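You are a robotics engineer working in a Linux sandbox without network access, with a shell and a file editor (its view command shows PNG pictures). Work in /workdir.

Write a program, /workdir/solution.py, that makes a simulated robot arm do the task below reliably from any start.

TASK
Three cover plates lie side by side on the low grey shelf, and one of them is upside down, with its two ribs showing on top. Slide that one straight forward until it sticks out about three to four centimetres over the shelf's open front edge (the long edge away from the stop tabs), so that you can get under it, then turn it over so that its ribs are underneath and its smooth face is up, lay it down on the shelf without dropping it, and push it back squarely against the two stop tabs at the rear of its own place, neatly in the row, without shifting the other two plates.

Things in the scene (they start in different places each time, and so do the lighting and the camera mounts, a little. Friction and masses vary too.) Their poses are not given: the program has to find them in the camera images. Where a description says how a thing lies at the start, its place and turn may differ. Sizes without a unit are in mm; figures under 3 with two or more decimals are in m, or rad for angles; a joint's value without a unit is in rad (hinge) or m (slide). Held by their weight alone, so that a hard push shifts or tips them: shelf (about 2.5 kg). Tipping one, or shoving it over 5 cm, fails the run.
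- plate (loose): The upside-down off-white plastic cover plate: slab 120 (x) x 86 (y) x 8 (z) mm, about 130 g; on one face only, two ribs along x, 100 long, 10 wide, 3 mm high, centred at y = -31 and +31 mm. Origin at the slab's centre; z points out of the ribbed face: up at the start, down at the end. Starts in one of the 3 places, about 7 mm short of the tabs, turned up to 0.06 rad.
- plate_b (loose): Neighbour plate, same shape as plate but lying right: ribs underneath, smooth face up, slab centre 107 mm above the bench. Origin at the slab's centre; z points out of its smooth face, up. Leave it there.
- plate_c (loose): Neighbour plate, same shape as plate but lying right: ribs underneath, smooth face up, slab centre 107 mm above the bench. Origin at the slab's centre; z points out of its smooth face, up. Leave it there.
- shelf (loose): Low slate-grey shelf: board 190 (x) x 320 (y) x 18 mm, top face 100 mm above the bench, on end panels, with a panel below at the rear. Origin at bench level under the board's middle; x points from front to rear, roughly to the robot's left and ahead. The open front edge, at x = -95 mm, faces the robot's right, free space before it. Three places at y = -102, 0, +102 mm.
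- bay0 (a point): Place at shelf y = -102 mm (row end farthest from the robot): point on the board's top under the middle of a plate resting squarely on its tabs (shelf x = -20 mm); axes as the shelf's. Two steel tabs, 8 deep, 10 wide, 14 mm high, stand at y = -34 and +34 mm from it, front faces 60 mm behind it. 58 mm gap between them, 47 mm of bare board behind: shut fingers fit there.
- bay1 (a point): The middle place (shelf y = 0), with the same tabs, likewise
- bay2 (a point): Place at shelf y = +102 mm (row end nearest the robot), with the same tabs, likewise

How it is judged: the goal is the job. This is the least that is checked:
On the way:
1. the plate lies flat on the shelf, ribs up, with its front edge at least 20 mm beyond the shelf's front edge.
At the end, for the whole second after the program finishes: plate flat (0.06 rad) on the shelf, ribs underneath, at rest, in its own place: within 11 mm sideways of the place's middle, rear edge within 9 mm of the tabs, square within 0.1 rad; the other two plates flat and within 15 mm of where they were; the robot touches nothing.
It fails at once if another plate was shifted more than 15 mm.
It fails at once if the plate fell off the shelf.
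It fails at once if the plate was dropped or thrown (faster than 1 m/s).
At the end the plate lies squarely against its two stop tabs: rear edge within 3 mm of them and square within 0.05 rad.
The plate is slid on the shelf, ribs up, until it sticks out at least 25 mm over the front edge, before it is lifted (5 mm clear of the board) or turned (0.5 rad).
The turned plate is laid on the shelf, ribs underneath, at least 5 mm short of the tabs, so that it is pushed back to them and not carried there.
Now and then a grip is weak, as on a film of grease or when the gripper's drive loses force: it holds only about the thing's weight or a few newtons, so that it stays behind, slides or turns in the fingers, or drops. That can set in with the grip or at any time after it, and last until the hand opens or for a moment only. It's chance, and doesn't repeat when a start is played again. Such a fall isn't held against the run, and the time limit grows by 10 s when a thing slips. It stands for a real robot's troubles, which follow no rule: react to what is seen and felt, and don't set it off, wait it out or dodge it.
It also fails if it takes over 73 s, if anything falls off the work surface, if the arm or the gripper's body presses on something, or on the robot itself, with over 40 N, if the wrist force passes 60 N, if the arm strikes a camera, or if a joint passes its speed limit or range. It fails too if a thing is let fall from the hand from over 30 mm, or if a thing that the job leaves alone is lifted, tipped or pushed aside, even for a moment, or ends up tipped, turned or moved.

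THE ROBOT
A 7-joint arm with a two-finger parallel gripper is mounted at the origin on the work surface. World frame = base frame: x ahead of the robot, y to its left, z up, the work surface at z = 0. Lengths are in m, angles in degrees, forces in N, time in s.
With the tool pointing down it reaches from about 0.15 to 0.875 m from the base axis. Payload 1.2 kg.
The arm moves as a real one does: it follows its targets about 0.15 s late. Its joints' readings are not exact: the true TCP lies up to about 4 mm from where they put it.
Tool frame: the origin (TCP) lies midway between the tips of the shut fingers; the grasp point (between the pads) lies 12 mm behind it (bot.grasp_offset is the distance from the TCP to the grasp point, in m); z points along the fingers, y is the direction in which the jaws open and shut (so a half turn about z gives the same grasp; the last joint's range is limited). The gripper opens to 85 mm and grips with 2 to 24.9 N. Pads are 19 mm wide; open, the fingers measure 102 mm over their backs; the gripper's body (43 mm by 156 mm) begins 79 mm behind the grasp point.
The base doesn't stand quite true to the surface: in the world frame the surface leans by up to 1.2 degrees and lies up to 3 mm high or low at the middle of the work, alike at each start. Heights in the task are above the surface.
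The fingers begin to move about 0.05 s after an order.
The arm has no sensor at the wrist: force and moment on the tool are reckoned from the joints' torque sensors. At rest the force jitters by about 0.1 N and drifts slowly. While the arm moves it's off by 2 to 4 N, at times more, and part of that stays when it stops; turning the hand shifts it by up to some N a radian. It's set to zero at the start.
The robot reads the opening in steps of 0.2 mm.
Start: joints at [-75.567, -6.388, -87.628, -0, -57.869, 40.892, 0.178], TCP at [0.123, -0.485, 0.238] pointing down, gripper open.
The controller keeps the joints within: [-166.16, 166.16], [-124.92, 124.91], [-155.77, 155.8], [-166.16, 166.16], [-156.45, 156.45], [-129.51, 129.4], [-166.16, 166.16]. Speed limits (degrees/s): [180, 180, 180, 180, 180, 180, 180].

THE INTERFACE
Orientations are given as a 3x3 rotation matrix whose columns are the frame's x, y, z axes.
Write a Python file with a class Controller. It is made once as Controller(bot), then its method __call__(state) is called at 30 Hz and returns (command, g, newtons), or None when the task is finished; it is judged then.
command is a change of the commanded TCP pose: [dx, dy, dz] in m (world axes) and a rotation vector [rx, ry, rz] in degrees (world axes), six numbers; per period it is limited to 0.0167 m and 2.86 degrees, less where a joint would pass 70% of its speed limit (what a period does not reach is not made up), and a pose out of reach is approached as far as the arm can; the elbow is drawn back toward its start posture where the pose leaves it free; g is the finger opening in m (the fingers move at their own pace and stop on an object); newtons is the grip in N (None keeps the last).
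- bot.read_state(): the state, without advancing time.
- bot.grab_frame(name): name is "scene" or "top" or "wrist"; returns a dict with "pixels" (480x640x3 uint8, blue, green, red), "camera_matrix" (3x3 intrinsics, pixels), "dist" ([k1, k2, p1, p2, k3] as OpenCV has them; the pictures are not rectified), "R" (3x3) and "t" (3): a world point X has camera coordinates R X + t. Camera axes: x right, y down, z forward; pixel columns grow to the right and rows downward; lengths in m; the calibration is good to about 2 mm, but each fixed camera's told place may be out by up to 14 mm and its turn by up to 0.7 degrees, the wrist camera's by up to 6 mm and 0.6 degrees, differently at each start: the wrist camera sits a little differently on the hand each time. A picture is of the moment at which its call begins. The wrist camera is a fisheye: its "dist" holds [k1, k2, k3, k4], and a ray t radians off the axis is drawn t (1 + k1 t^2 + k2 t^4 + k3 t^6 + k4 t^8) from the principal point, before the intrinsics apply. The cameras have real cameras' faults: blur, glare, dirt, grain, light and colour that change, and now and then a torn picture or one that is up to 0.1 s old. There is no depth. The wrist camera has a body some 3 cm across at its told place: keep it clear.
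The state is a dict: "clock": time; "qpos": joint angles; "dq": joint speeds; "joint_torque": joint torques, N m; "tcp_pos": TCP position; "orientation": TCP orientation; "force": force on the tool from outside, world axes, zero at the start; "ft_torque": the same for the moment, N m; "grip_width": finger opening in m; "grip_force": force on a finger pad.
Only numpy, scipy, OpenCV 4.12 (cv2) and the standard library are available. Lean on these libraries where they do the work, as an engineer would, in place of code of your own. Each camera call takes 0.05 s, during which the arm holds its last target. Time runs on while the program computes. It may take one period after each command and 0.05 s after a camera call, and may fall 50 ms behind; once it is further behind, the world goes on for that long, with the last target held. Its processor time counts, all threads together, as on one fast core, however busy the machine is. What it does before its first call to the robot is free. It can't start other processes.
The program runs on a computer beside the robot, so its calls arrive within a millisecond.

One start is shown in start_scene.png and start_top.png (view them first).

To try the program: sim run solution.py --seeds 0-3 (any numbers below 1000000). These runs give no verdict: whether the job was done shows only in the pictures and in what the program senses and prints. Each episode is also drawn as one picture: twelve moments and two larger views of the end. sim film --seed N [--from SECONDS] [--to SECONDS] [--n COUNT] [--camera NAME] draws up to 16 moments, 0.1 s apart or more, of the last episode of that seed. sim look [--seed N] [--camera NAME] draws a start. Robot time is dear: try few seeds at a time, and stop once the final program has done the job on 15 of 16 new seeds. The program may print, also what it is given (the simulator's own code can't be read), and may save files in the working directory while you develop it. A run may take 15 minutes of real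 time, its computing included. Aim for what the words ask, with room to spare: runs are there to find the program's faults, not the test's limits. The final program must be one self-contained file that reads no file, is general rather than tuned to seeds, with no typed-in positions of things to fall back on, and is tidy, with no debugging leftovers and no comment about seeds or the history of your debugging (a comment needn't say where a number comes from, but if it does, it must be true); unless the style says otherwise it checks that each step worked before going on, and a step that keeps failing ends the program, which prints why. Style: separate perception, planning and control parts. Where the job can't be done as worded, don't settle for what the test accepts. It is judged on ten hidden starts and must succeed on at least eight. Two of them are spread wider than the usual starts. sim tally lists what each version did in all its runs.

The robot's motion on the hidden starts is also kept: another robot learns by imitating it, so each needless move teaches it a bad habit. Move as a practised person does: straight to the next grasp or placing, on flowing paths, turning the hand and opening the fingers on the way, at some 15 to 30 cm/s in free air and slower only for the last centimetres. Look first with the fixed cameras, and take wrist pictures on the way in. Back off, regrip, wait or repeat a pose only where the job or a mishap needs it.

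View /workdir/start_scene.png

View /workdir/start_top.png

```bash
cd /workdir; ls -la; sim --help; nproc; python3 -c "import numpy,scipy,cv2;print(numpy.__version__,scipy.__version__,cv2.__version__)"; pip list 2>/dev/null
```

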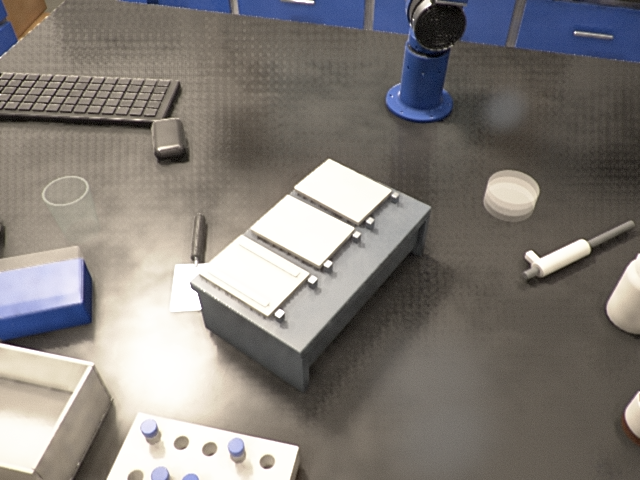

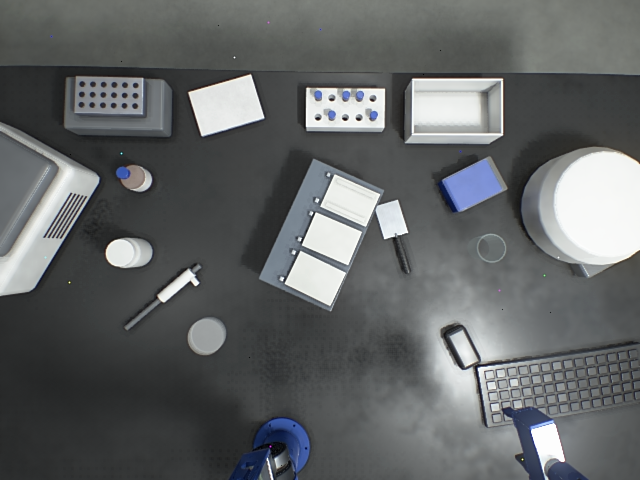

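```text
total 756
drwxr-xr-x  3 agent agent   4096 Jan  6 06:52 .
drwxr-xr-x 23 root  root    4096 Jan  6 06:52 ..
drwxr-xr-x  2 agent agent   4096 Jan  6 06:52 pics
-rw-r--r--  1 agent agent 436413 Jan  1  1970 start_scene.png
-rw-r--r--  1 agent agent 319507 Jan  1  1970 start_top.png
usage: sim [-h] {run,look,film,tally} ...

positional arguments:
  {run,look,film,tally}

options:
  -h, --help            show this help message and exit
4
2.3.5 1.16.1 4.12.0
```

```bash
cd /workdir; for c in run look film tally; do sim $c --help; done; ls pics; sim tally
```

```bash
cd /workdir; time sim look --seed 1; sim look --seed 1 --camera wrist; ls pics
```

```text
usage: sim run [-h] [--seeds SEEDS] [--film] program

positional arguments:
  program

options:
  -h, --help     show this help message and exit
  --seeds SEEDS
  --film
usage: sim look [-h] [--seed SEED] [--camera CAMERA]

options:
  -h, --help       show this help message and exit
  --seed SEED
  --camera CAMERA
usage: sim film [-h] [--seed SEED] [--from START] [--to STOP] [--n N]
                [--camera CAMERA]

options:
  -h, --help       show this help message and exit
  --seed SEED
  --from START
  --to STOP
  --n N
  --camera CAMERA
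usage: sim tally [-h] [program]

positional arguments:
  program

options:
  -h, --help  show this help message and exit
no runs yet
```

```text
picture: /workdir/pics/look_1.png
picture: /workdir/pics/look_2.png
look_1.png
look_2.png

real	0m3.245s
user	0m0.024s
sys	0m0.008s
```

View /workdir/pics/look_1.png

View /workdir/pics/look_2.png

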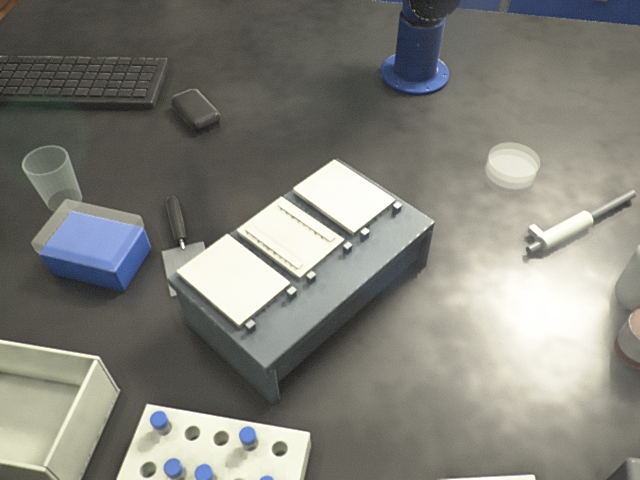

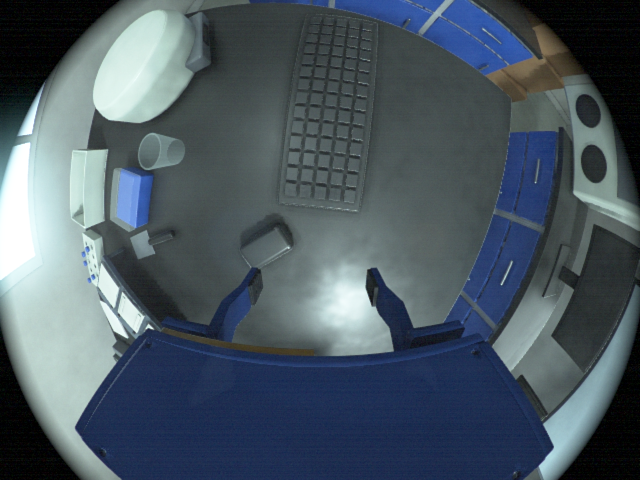

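```bash
mkdir -p /workdir/dev/data; cd /workdir; cat > dev/grab.py <<'E'
import pickle, os, time, numpy as np
class Controller:
    def __init__(s, bot): s.bot=bot
    def __call__(s, st):
        d={'state':st,'go':s.bot.grasp_offset}
        for n in ('top','scene','wrist'): d[n]=[s.bot.grab_frame(n) for _ in range(2)]
        k=len([f for f in os.listdir('/workdir/dev/data') if f.startswith('g')])
        name='/workdir/dev/data/g_%d.pkl'%(time.time()*1000%1e8)
        pickle.dump(d,open(name,'wb')); print(name, os.getcwd())
        np.set_printoptions(precision=4,suppress=True)
        print(st)
        for n in ('top','scene','wrist'):
            f=d[n][0]; print(n,f['camera_matrix'].ravel(),f['dist'],-f['R'].T@f['t'],f['R'].ravel())
        return None
E
time sim run dev/grab.py --seeds 0-1; ls dev/data pics
```

```text
seed 0: ran (1.6 s)
  peaks (forces smoothed over 0.04 s; joint_speed as a share of its limit): {'wrist_N': 0.18, 'joint_speed': 0.01}
  printed:
    /workdir/dev/data/g_18394391.pkl /workdir
    {'clock': 0.0, 'qpos': array([-75.3993,  -6.1786, -87.8797,  -0.0014, -58.1989,  40.762 ,
             0.1756]), 'dq': array([-0.1663,  0.0673, -0.1801, -0.1161, -0.2406, -0.9272, -0.0662]), 'joint_torque': array([ -0.171 , -12.6678,  15.2689,  -0.5036,   1.2977,   0.0067,
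             0.0037]), 'tcp_pos': array([ 0.1238, -0.4813,  0.2338]), 'orientation': array([[-0.2491,  0.9685, -0.0029],
           [ 0.9684,  0.2491,  0.0112],
           [ 0.0116, -0.0001, -0.9999]]), 'force': array([0., 0., 0.]), 'ft_torque': array([-0.0016, -0.001 , -0.0024]), 'grip_force': 0.0, 'grip_width': 0.084534}
    top [473.9   0.  315.3   0.  473.9 216.3   0.    0.    1. ] [ 0.16 -0.22  0.    0.    0.  ] [ 0.4719 -0.1032  1.228 ] [-0.013  -0.9998 -0.0173 -0.9958  0.0145 -0.0909  0.0911  0.016  -0.9957]
    scene [603.4667   0.     337.5      0.     603.4667 254.5667   0.       0.
       1.    ] [-0.0103  0.      0.      0.      0.    ] [1.0682 0.0309 0.7661] [-0.2307  0.9726  0.0293  0.7667  0.2002 -0.61   -0.5991 -0.1183 -0.7919]
    wrist [213.91   0.   322.21   0.   214.26 234.31   0.     0.     1.  ] [-0.0183 -0.0067  0.0014 -0.0001] [ 0.1417 -0.5624  0.383 ] [-0.9682 -0.2502  0.0011 -0.2377  0.9211  0.3083 -0.0781  0.2982 -0.9513]
seed 1: ran (1.6 s)
  peaks (forces smoothed over 0.04 s; joint_speed as a share of its limit): {'wrist_N': 0.18, 'joint_speed': 0.01}
  printed:
    /workdir/dev/data/g_18394140.pkl /workdir
    {'clock': 0.0, 'qpos': array([-75.3988,  -6.1781, -87.8804,  -0.002 , -58.1988,  40.7634,
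             0.1745]), 'dq': array([-0.1613,  0.0801, -0.1144, -0.0863, -0.2363, -0.9533, -0.0563]), 'joint_torque': array([ -0.1705, -12.6638,  15.2708,  -0.4988,   1.3012,   0.0082,
             0.0036]), 'tcp_pos': array([ 0.1238, -0.4813,  0.2338]), 'orientation': array([[-0.2491,  0.9685, -0.003 ],
           [ 0.9684,  0.2491,  0.0112],
           [ 0.0116, -0.0001, -0.9999]]), 'force': array([0., 0., 0.]), 'ft_torque': array([ 0.0024, -0.0054,  0.0016]), 'grip_force': 0.0, 'grip_width': 0.084534}
    top [473.9   0.  315.3   0.  473.9 216.3   0.    0.    1. ] [ 0.16 -0.22  0.    0.    0.  ] [ 0.4444 -0.0899  1.2428] [-0.0198 -0.9994 -0.0267 -0.9946  0.0223 -0.1009  0.1014  0.0245 -0.9945]
    scene [603.4667   0.     337.5      0.     603.4667 254.5667   0.       0.
       1.    ] [-0.0103  0.      0.      0.      0.    ] [1.0747 0.0127 0.7198] [-0.1772  0.9838  0.0273  0.7666  0.1553 -0.6231 -0.6172 -0.0895 -0.7817]
    wrist [213.91   0.   322.21   0.   214.26 234.31   0.     0.     1.  ] [-0.0183 -0.0067  0.0014 -0.0001] [ 0.1418 -0.5624  0.383 ] [-0.9682 -0.2502  0.0011 -0.2377  0.9211  0.3083 -0.0781  0.2982 -0.9513]
2 run
dev/data:
g_18394140.pkl
g_18394391.pkl

pics:
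look_1.png
look_2.png

real	0m5.871s
user	0m0.031s
sys	0m0.011s
```

```bash
cd /workdir; sed -i '/np.set_print/,/R.\].ravel/d' dev/grab.py; cat dev/grab.py; mv dev/data/g_18394391.pkl dev/data/s0.pkl; mv dev/data/g_18394140.pkl dev/data/s1.pkl; sim run dev/grab.py --seeds 2-11 > dev/o.txt; cat dev/o.txt | head -20; python3 - <<'E'
import re,os
t=open('/workdir/dev/o.txt').read()
for s,f in re.findall(r'seed (\d+):.*?(/workdir/dev/data/g_\d+.pkl)',t,re.S): os.rename(f,'/workdir/dev/data/s%s.pkl'%s)
import pickle,cv2,numpy as np
for cam in ('top','scene'):
    ims=[pickle.load(open('/workdir/dev/data/s%d.pkl'%i,'rb'))[cam][0]['pixels'] for i in range(12)]
    if cam=='top': ims=[i[60:380,160:560] for i in ims]; ims=[cv2.resize(i,None,fx=1.2,fy=1.2) for i in ims]
    else: ims=[i[70:450,50:530] for i in ims]
    cv2.imwrite('/workdir/dev/%s.png'%cam,np.vstack([np.hstack(ims[r*4:r*4+4]) for r in range(3)]))
E
```

View /workdir/dev/top.png

View /workdir/dev/scene.png

```text
import pickle, os, time, numpy as np
class Controller:
    def __init__(s, bot): s.bot=bot
    def __call__(s, st):
        d={'state':st,'go':s.bot.grasp_offset}
        for n in ('top','scene','wrist'): d[n]=[s.bot.grab_frame(n) for _ in range(2)]
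        k=len([f for f in os.listdir('/workdir/dev/data') if f.startswith('g')])
        name='/workdir/dev/data/g_%d.pkl'%(time.time()*1000%1e8)
        pickle.dump(d,open(name,'wb')); print(name, os.getcwd())
        return None
seed 2: ran (1.6 s)
  peaks (forces smoothed over 0.04 s; joint_speed as a share of its limit): {'wrist_N': 0.18, 'joint_speed': 0.01}
  printed:
    /workdir/dev/data/g_18418378.pkl /workdir
seed 3: ran (1.6 s)
  peaks (forces smoothed over 0.04 s; joint_speed as a share of its limit): {'wrist_N': 0.18, 'joint_speed': 0.01}
  printed:
    /workdir/dev/data/g_18418394.pkl /workdir
seed 4: ran (1.6 s)
  peaks (forces smoothed over 0.04 s; joint_speed as a share of its limit): {'wrist_N': 0.18, 'joint_speed': 0.01}
  printed:
    /workdir/dev/data/g_18418582.pkl /workdir
seed 5: ran (1.6 s)
  peaks (forces smoothed over 0.04 s; joint_speed as a share of its limit): {'wrist_N': 0.18, 'joint_speed': 0.01}
  printed:
    /workdir/dev/data/g_18418548.pkl /workdir
seed 6: ran (1.6 s)
  peaks (forces smoothed over 0.04 s; joint_speed as a share of its limit): {'wrist_N': 0.18, 'joint_speed': 0.01}
  printed:
    /workdir/dev/data/g_18425542.pkl /workdir
```

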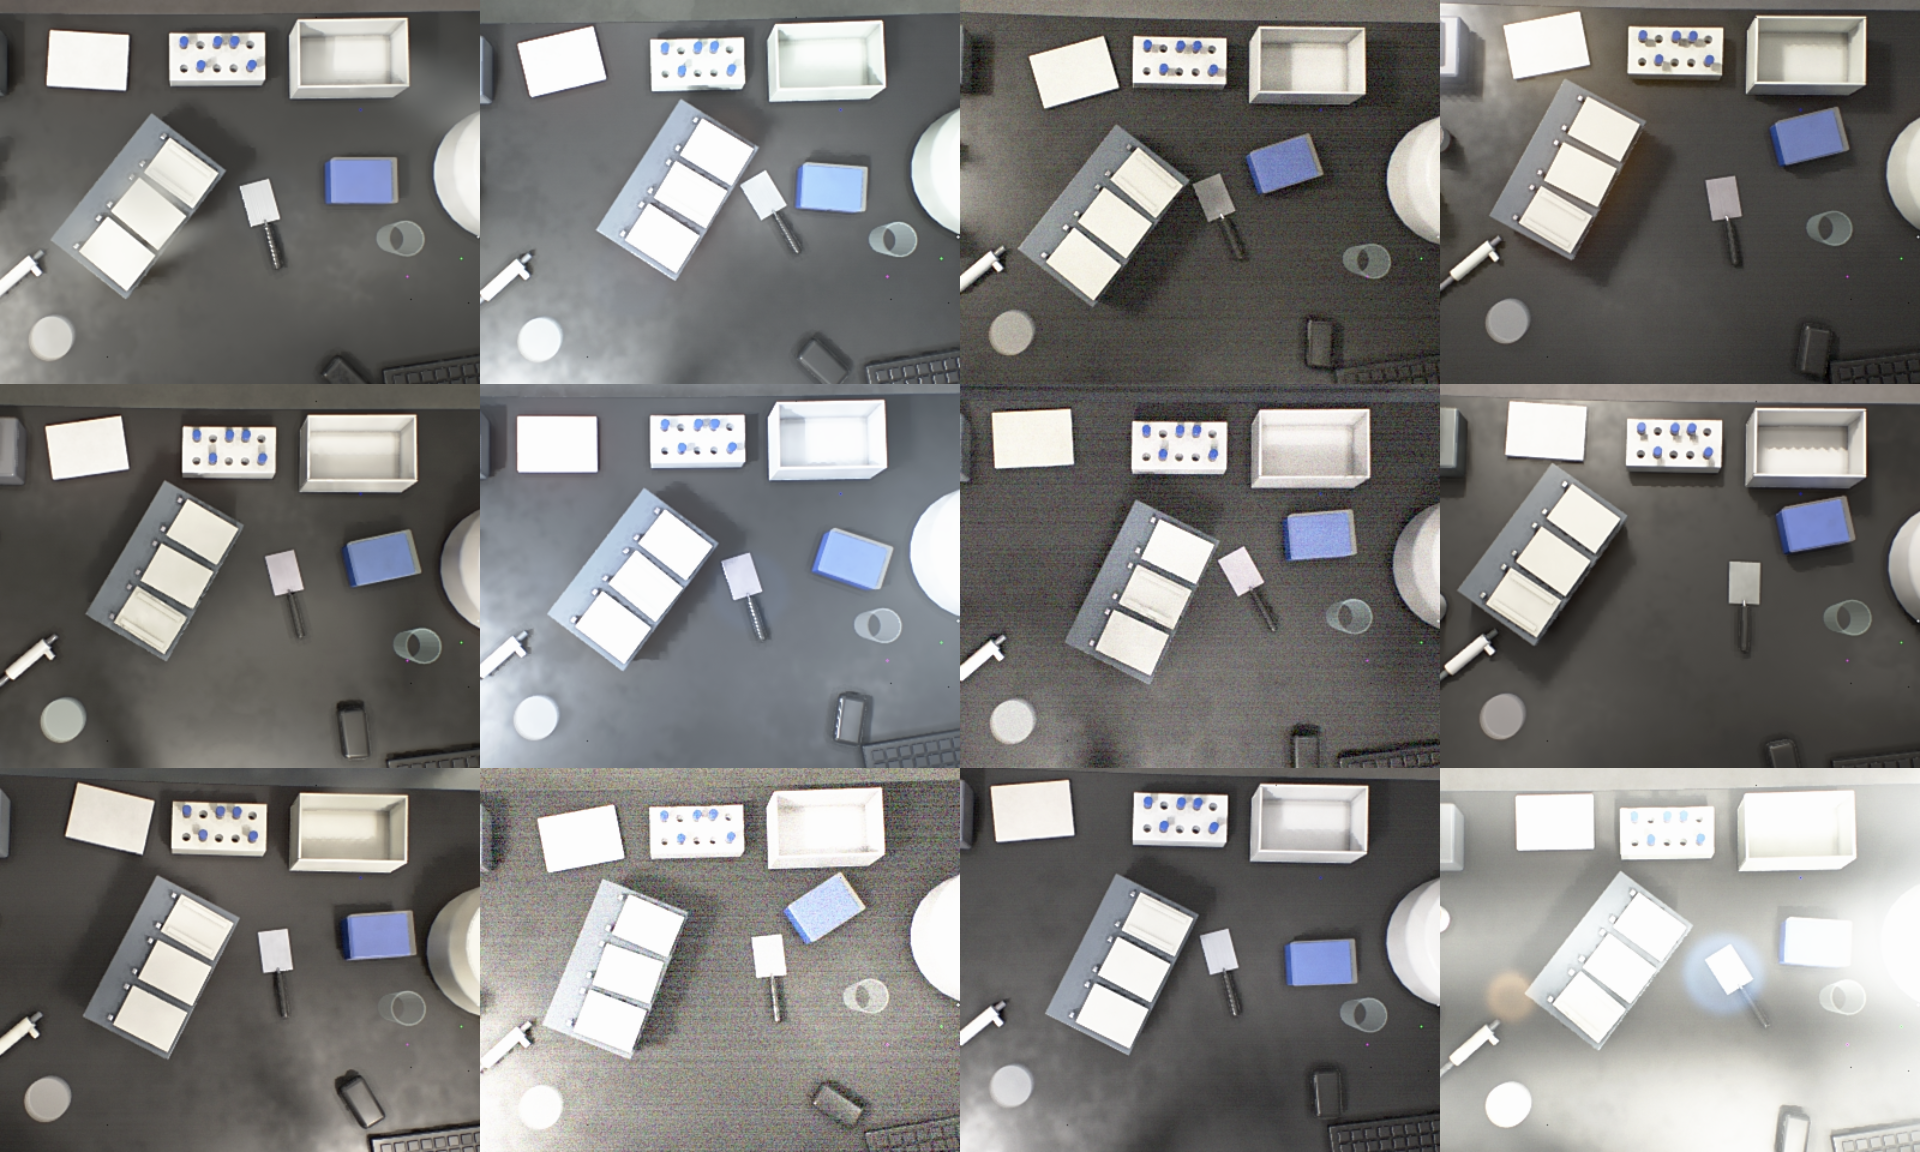

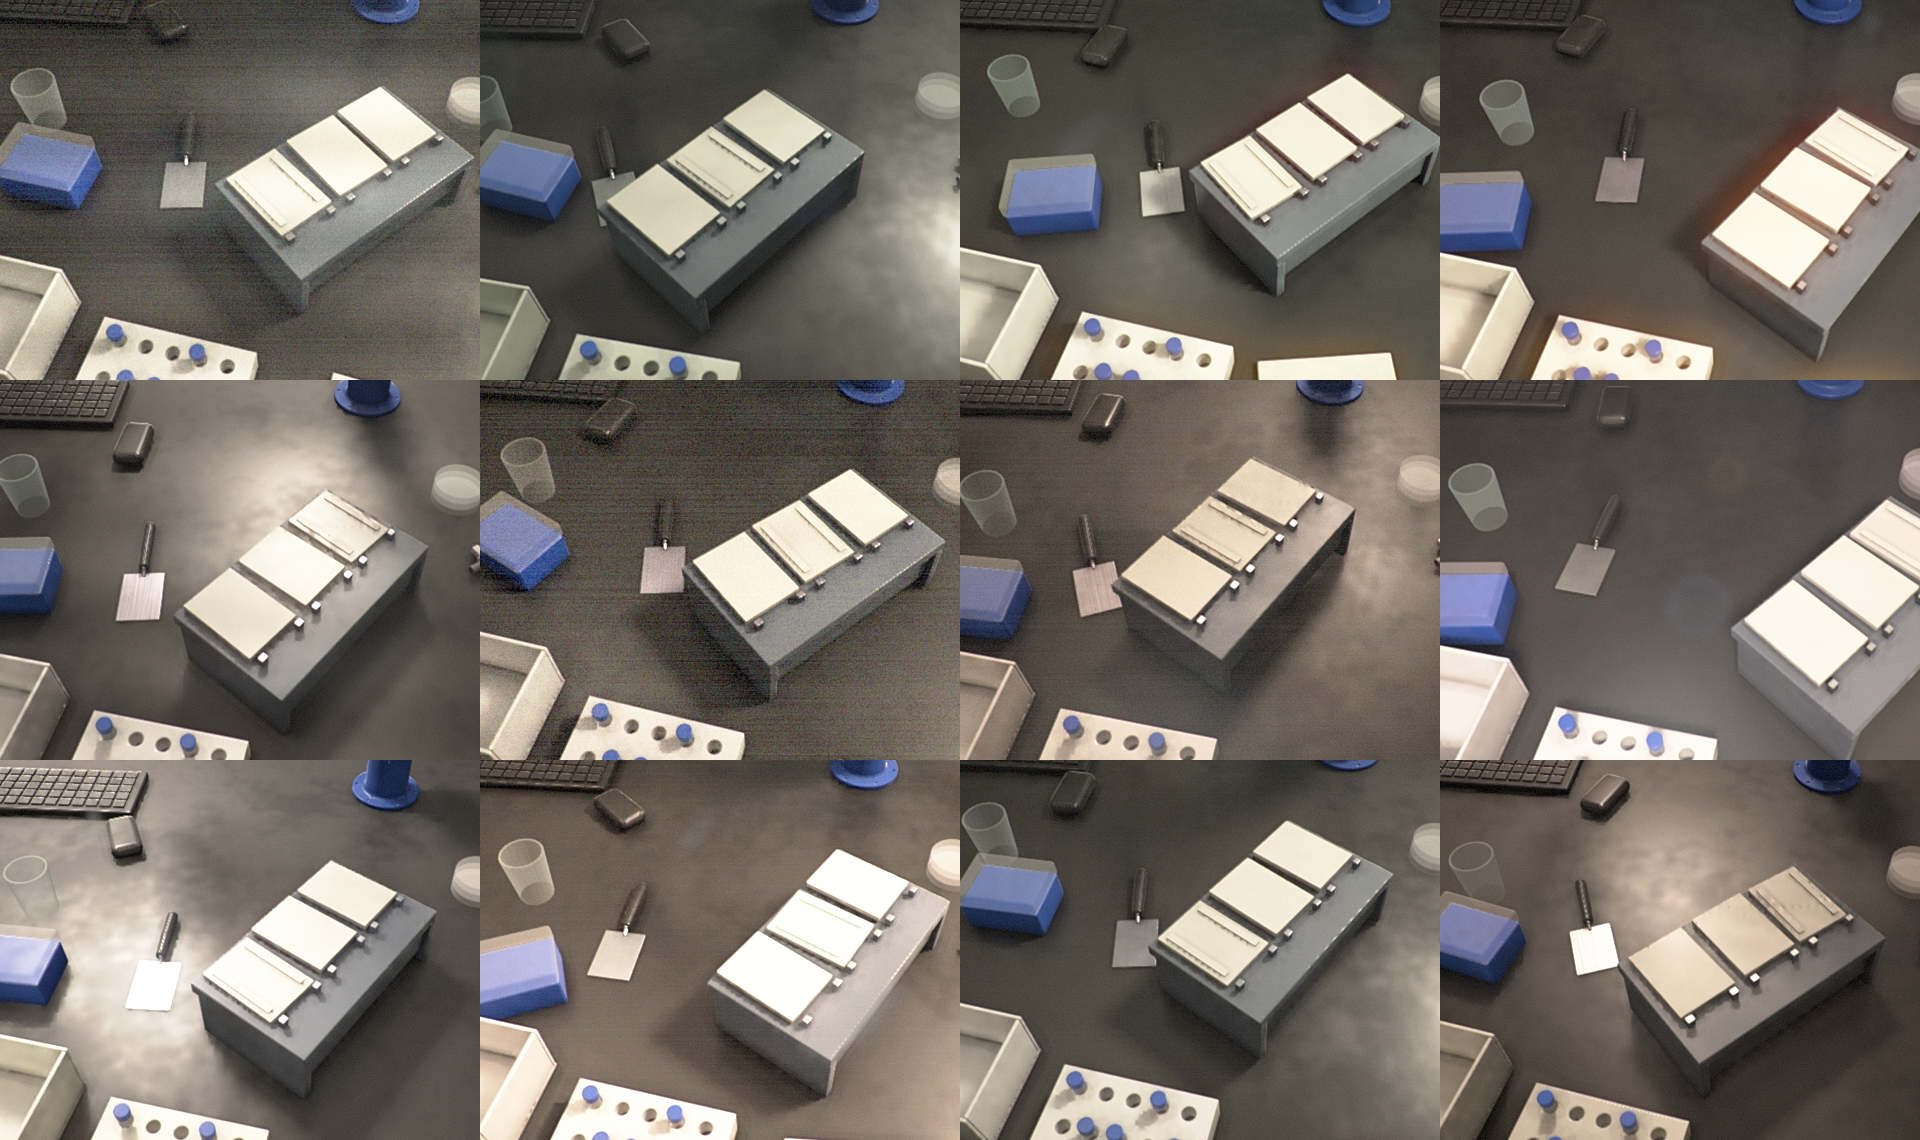

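```bash
cd /workdir; cat > dev/coarse.py <<'E'
import numpy as np, cv2, pickle, time
def project(f,X):
    c=X@f['R'].T+f['t']; x=c[...,:2]/c[...,2:]; r2=(x*x).sum(-1,keepdims=True); k=f['dist']
    x=x*(1+k[0]*r2+k[1]*r2*r2); K=f['camera_matrix']
    return x*[K[0,0],K[1,1]]+K[:2,2]
S=0.004; X0,Y0=0.1,-0.45; NX,NY=210,240
def band(a): return cv2.GaussianBlur(a,(0,0),0.8)-cv2.GaussianBlur(a,(0,0),2.5)
def bird(f):
    gx,gy=np.meshgrid(X0+S*np.arange(NX),Y0+S*np.arange(NY))
    uv=project(f,np.dstack([gx,gy,np.full_like(gx,.11)])).astype(np.float32)
    g=cv2.GaussianBlur(cv2.cvtColor(f['pixels'],cv2.COLOR_BGR2GRAY).astype(np.float32),(0,0),.8)
    b=band(cv2.remap(g,uv,None,cv2.INTER_LINEAR,borderMode=cv2.BORDER_REPLICATE))
    return b/np.sqrt(cv2.GaussianBlur(b*b,(0,0),4)+9)
def templ(yaw):
    u=(np.arange(103)-51)*S; gx,gy=np.meshgrid(u,u); x=gx*np.cos(yaw)+gy*np.sin(yaw); y=-gx*np.sin(yaw)+gy*np.cos(yaw)
    box=lambda cx,cy,hx,hy: np.clip((hx-abs(x-cx))/S+.5,0,1)*np.clip((hy-abs(y-cy))/S+.5,0,1)
    t=.25*box(0,0,.095,.16)+sum(box(-.023,c,.06,.043) for c in(-.102,0,.102))
    t=band(t.astype(np.float32)); return t/np.abs(t).sum()
yaws=np.radians(np.arange(0,124,4)); T=[templ(y) for y in yaws]
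if __name__=='__main__':
  for i in range(12):
    d=pickle.load(open('dev/data/s%d.pkl'%i,'rb')); t0=time.time(); o=''
    for n in('top','scene'):
        b=bird(d[n][0]); sc=np.array([cv2.matchTemplate(b,t,cv2.TM_CCORR) for t in T])
        k,r,c=np.unravel_index(sc.argmax(),sc.shape); m=sc.max()
        sc[:,max(r-8,0):r+8,max(c-8,0):c+8]=0
        o+=' %s %.3f %.3f %d  %.2f (%.2f)'%(n,X0+S*(c+51),Y0+S*(r+51),np.degrees(yaws[k]),m,sc.max())
    print(i,o,'%.3f'%(time.time()-t0))
E
python3 dev/coarse.py
```

```text
0  top 0.540 0.006 52  0.98 (0.60) scene 0.516 0.006 52  0.87 (0.62) 0.052
1  top 0.560 -0.090 56  0.98 (0.65) scene 0.584 -0.106 56  0.89 (0.61) 0.052
2  top 0.520 -0.002 52  1.01 (0.62) scene 0.512 0.006 52  0.89 (0.64) 0.047
3  top 0.588 0.050 64  1.04 (0.66) scene 0.588 0.062 64  0.95 (0.66) 0.049
4  top 0.568 -0.026 59  1.02 (0.67) scene 0.564 -0.026 59  0.80 (0.57) 0.049
5  top 0.544 -0.018 52  1.01 (0.64) scene 0.548 -0.026 52  0.91 (0.63) 0.048
6  top 0.532 -0.086 64  1.05 (0.65) scene 0.540 -0.082 64  0.87 (0.60) 0.049
7  top 0.596 0.102 56  1.05 (0.65) scene 0.588 0.114 56  0.92 (0.65) 0.048
8  top 0.544 -0.050 64  1.07 (0.68) scene 0.560 -0.046 64  0.92 (0.67) 0.046
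9  top 0.560 0.026 68  0.84 (0.49) scene 0.540 0.022 68  0.86 (0.58) 0.047
10  top 0.528 -0.042 64  1.07 (0.69) scene 0.532 -0.030 64  0.91 (0.63) 0.046
11  top 0.548 -0.034 52  0.91 (0.57) scene 0.556 -0.038 52  0.82 (0.56) 0.049
```

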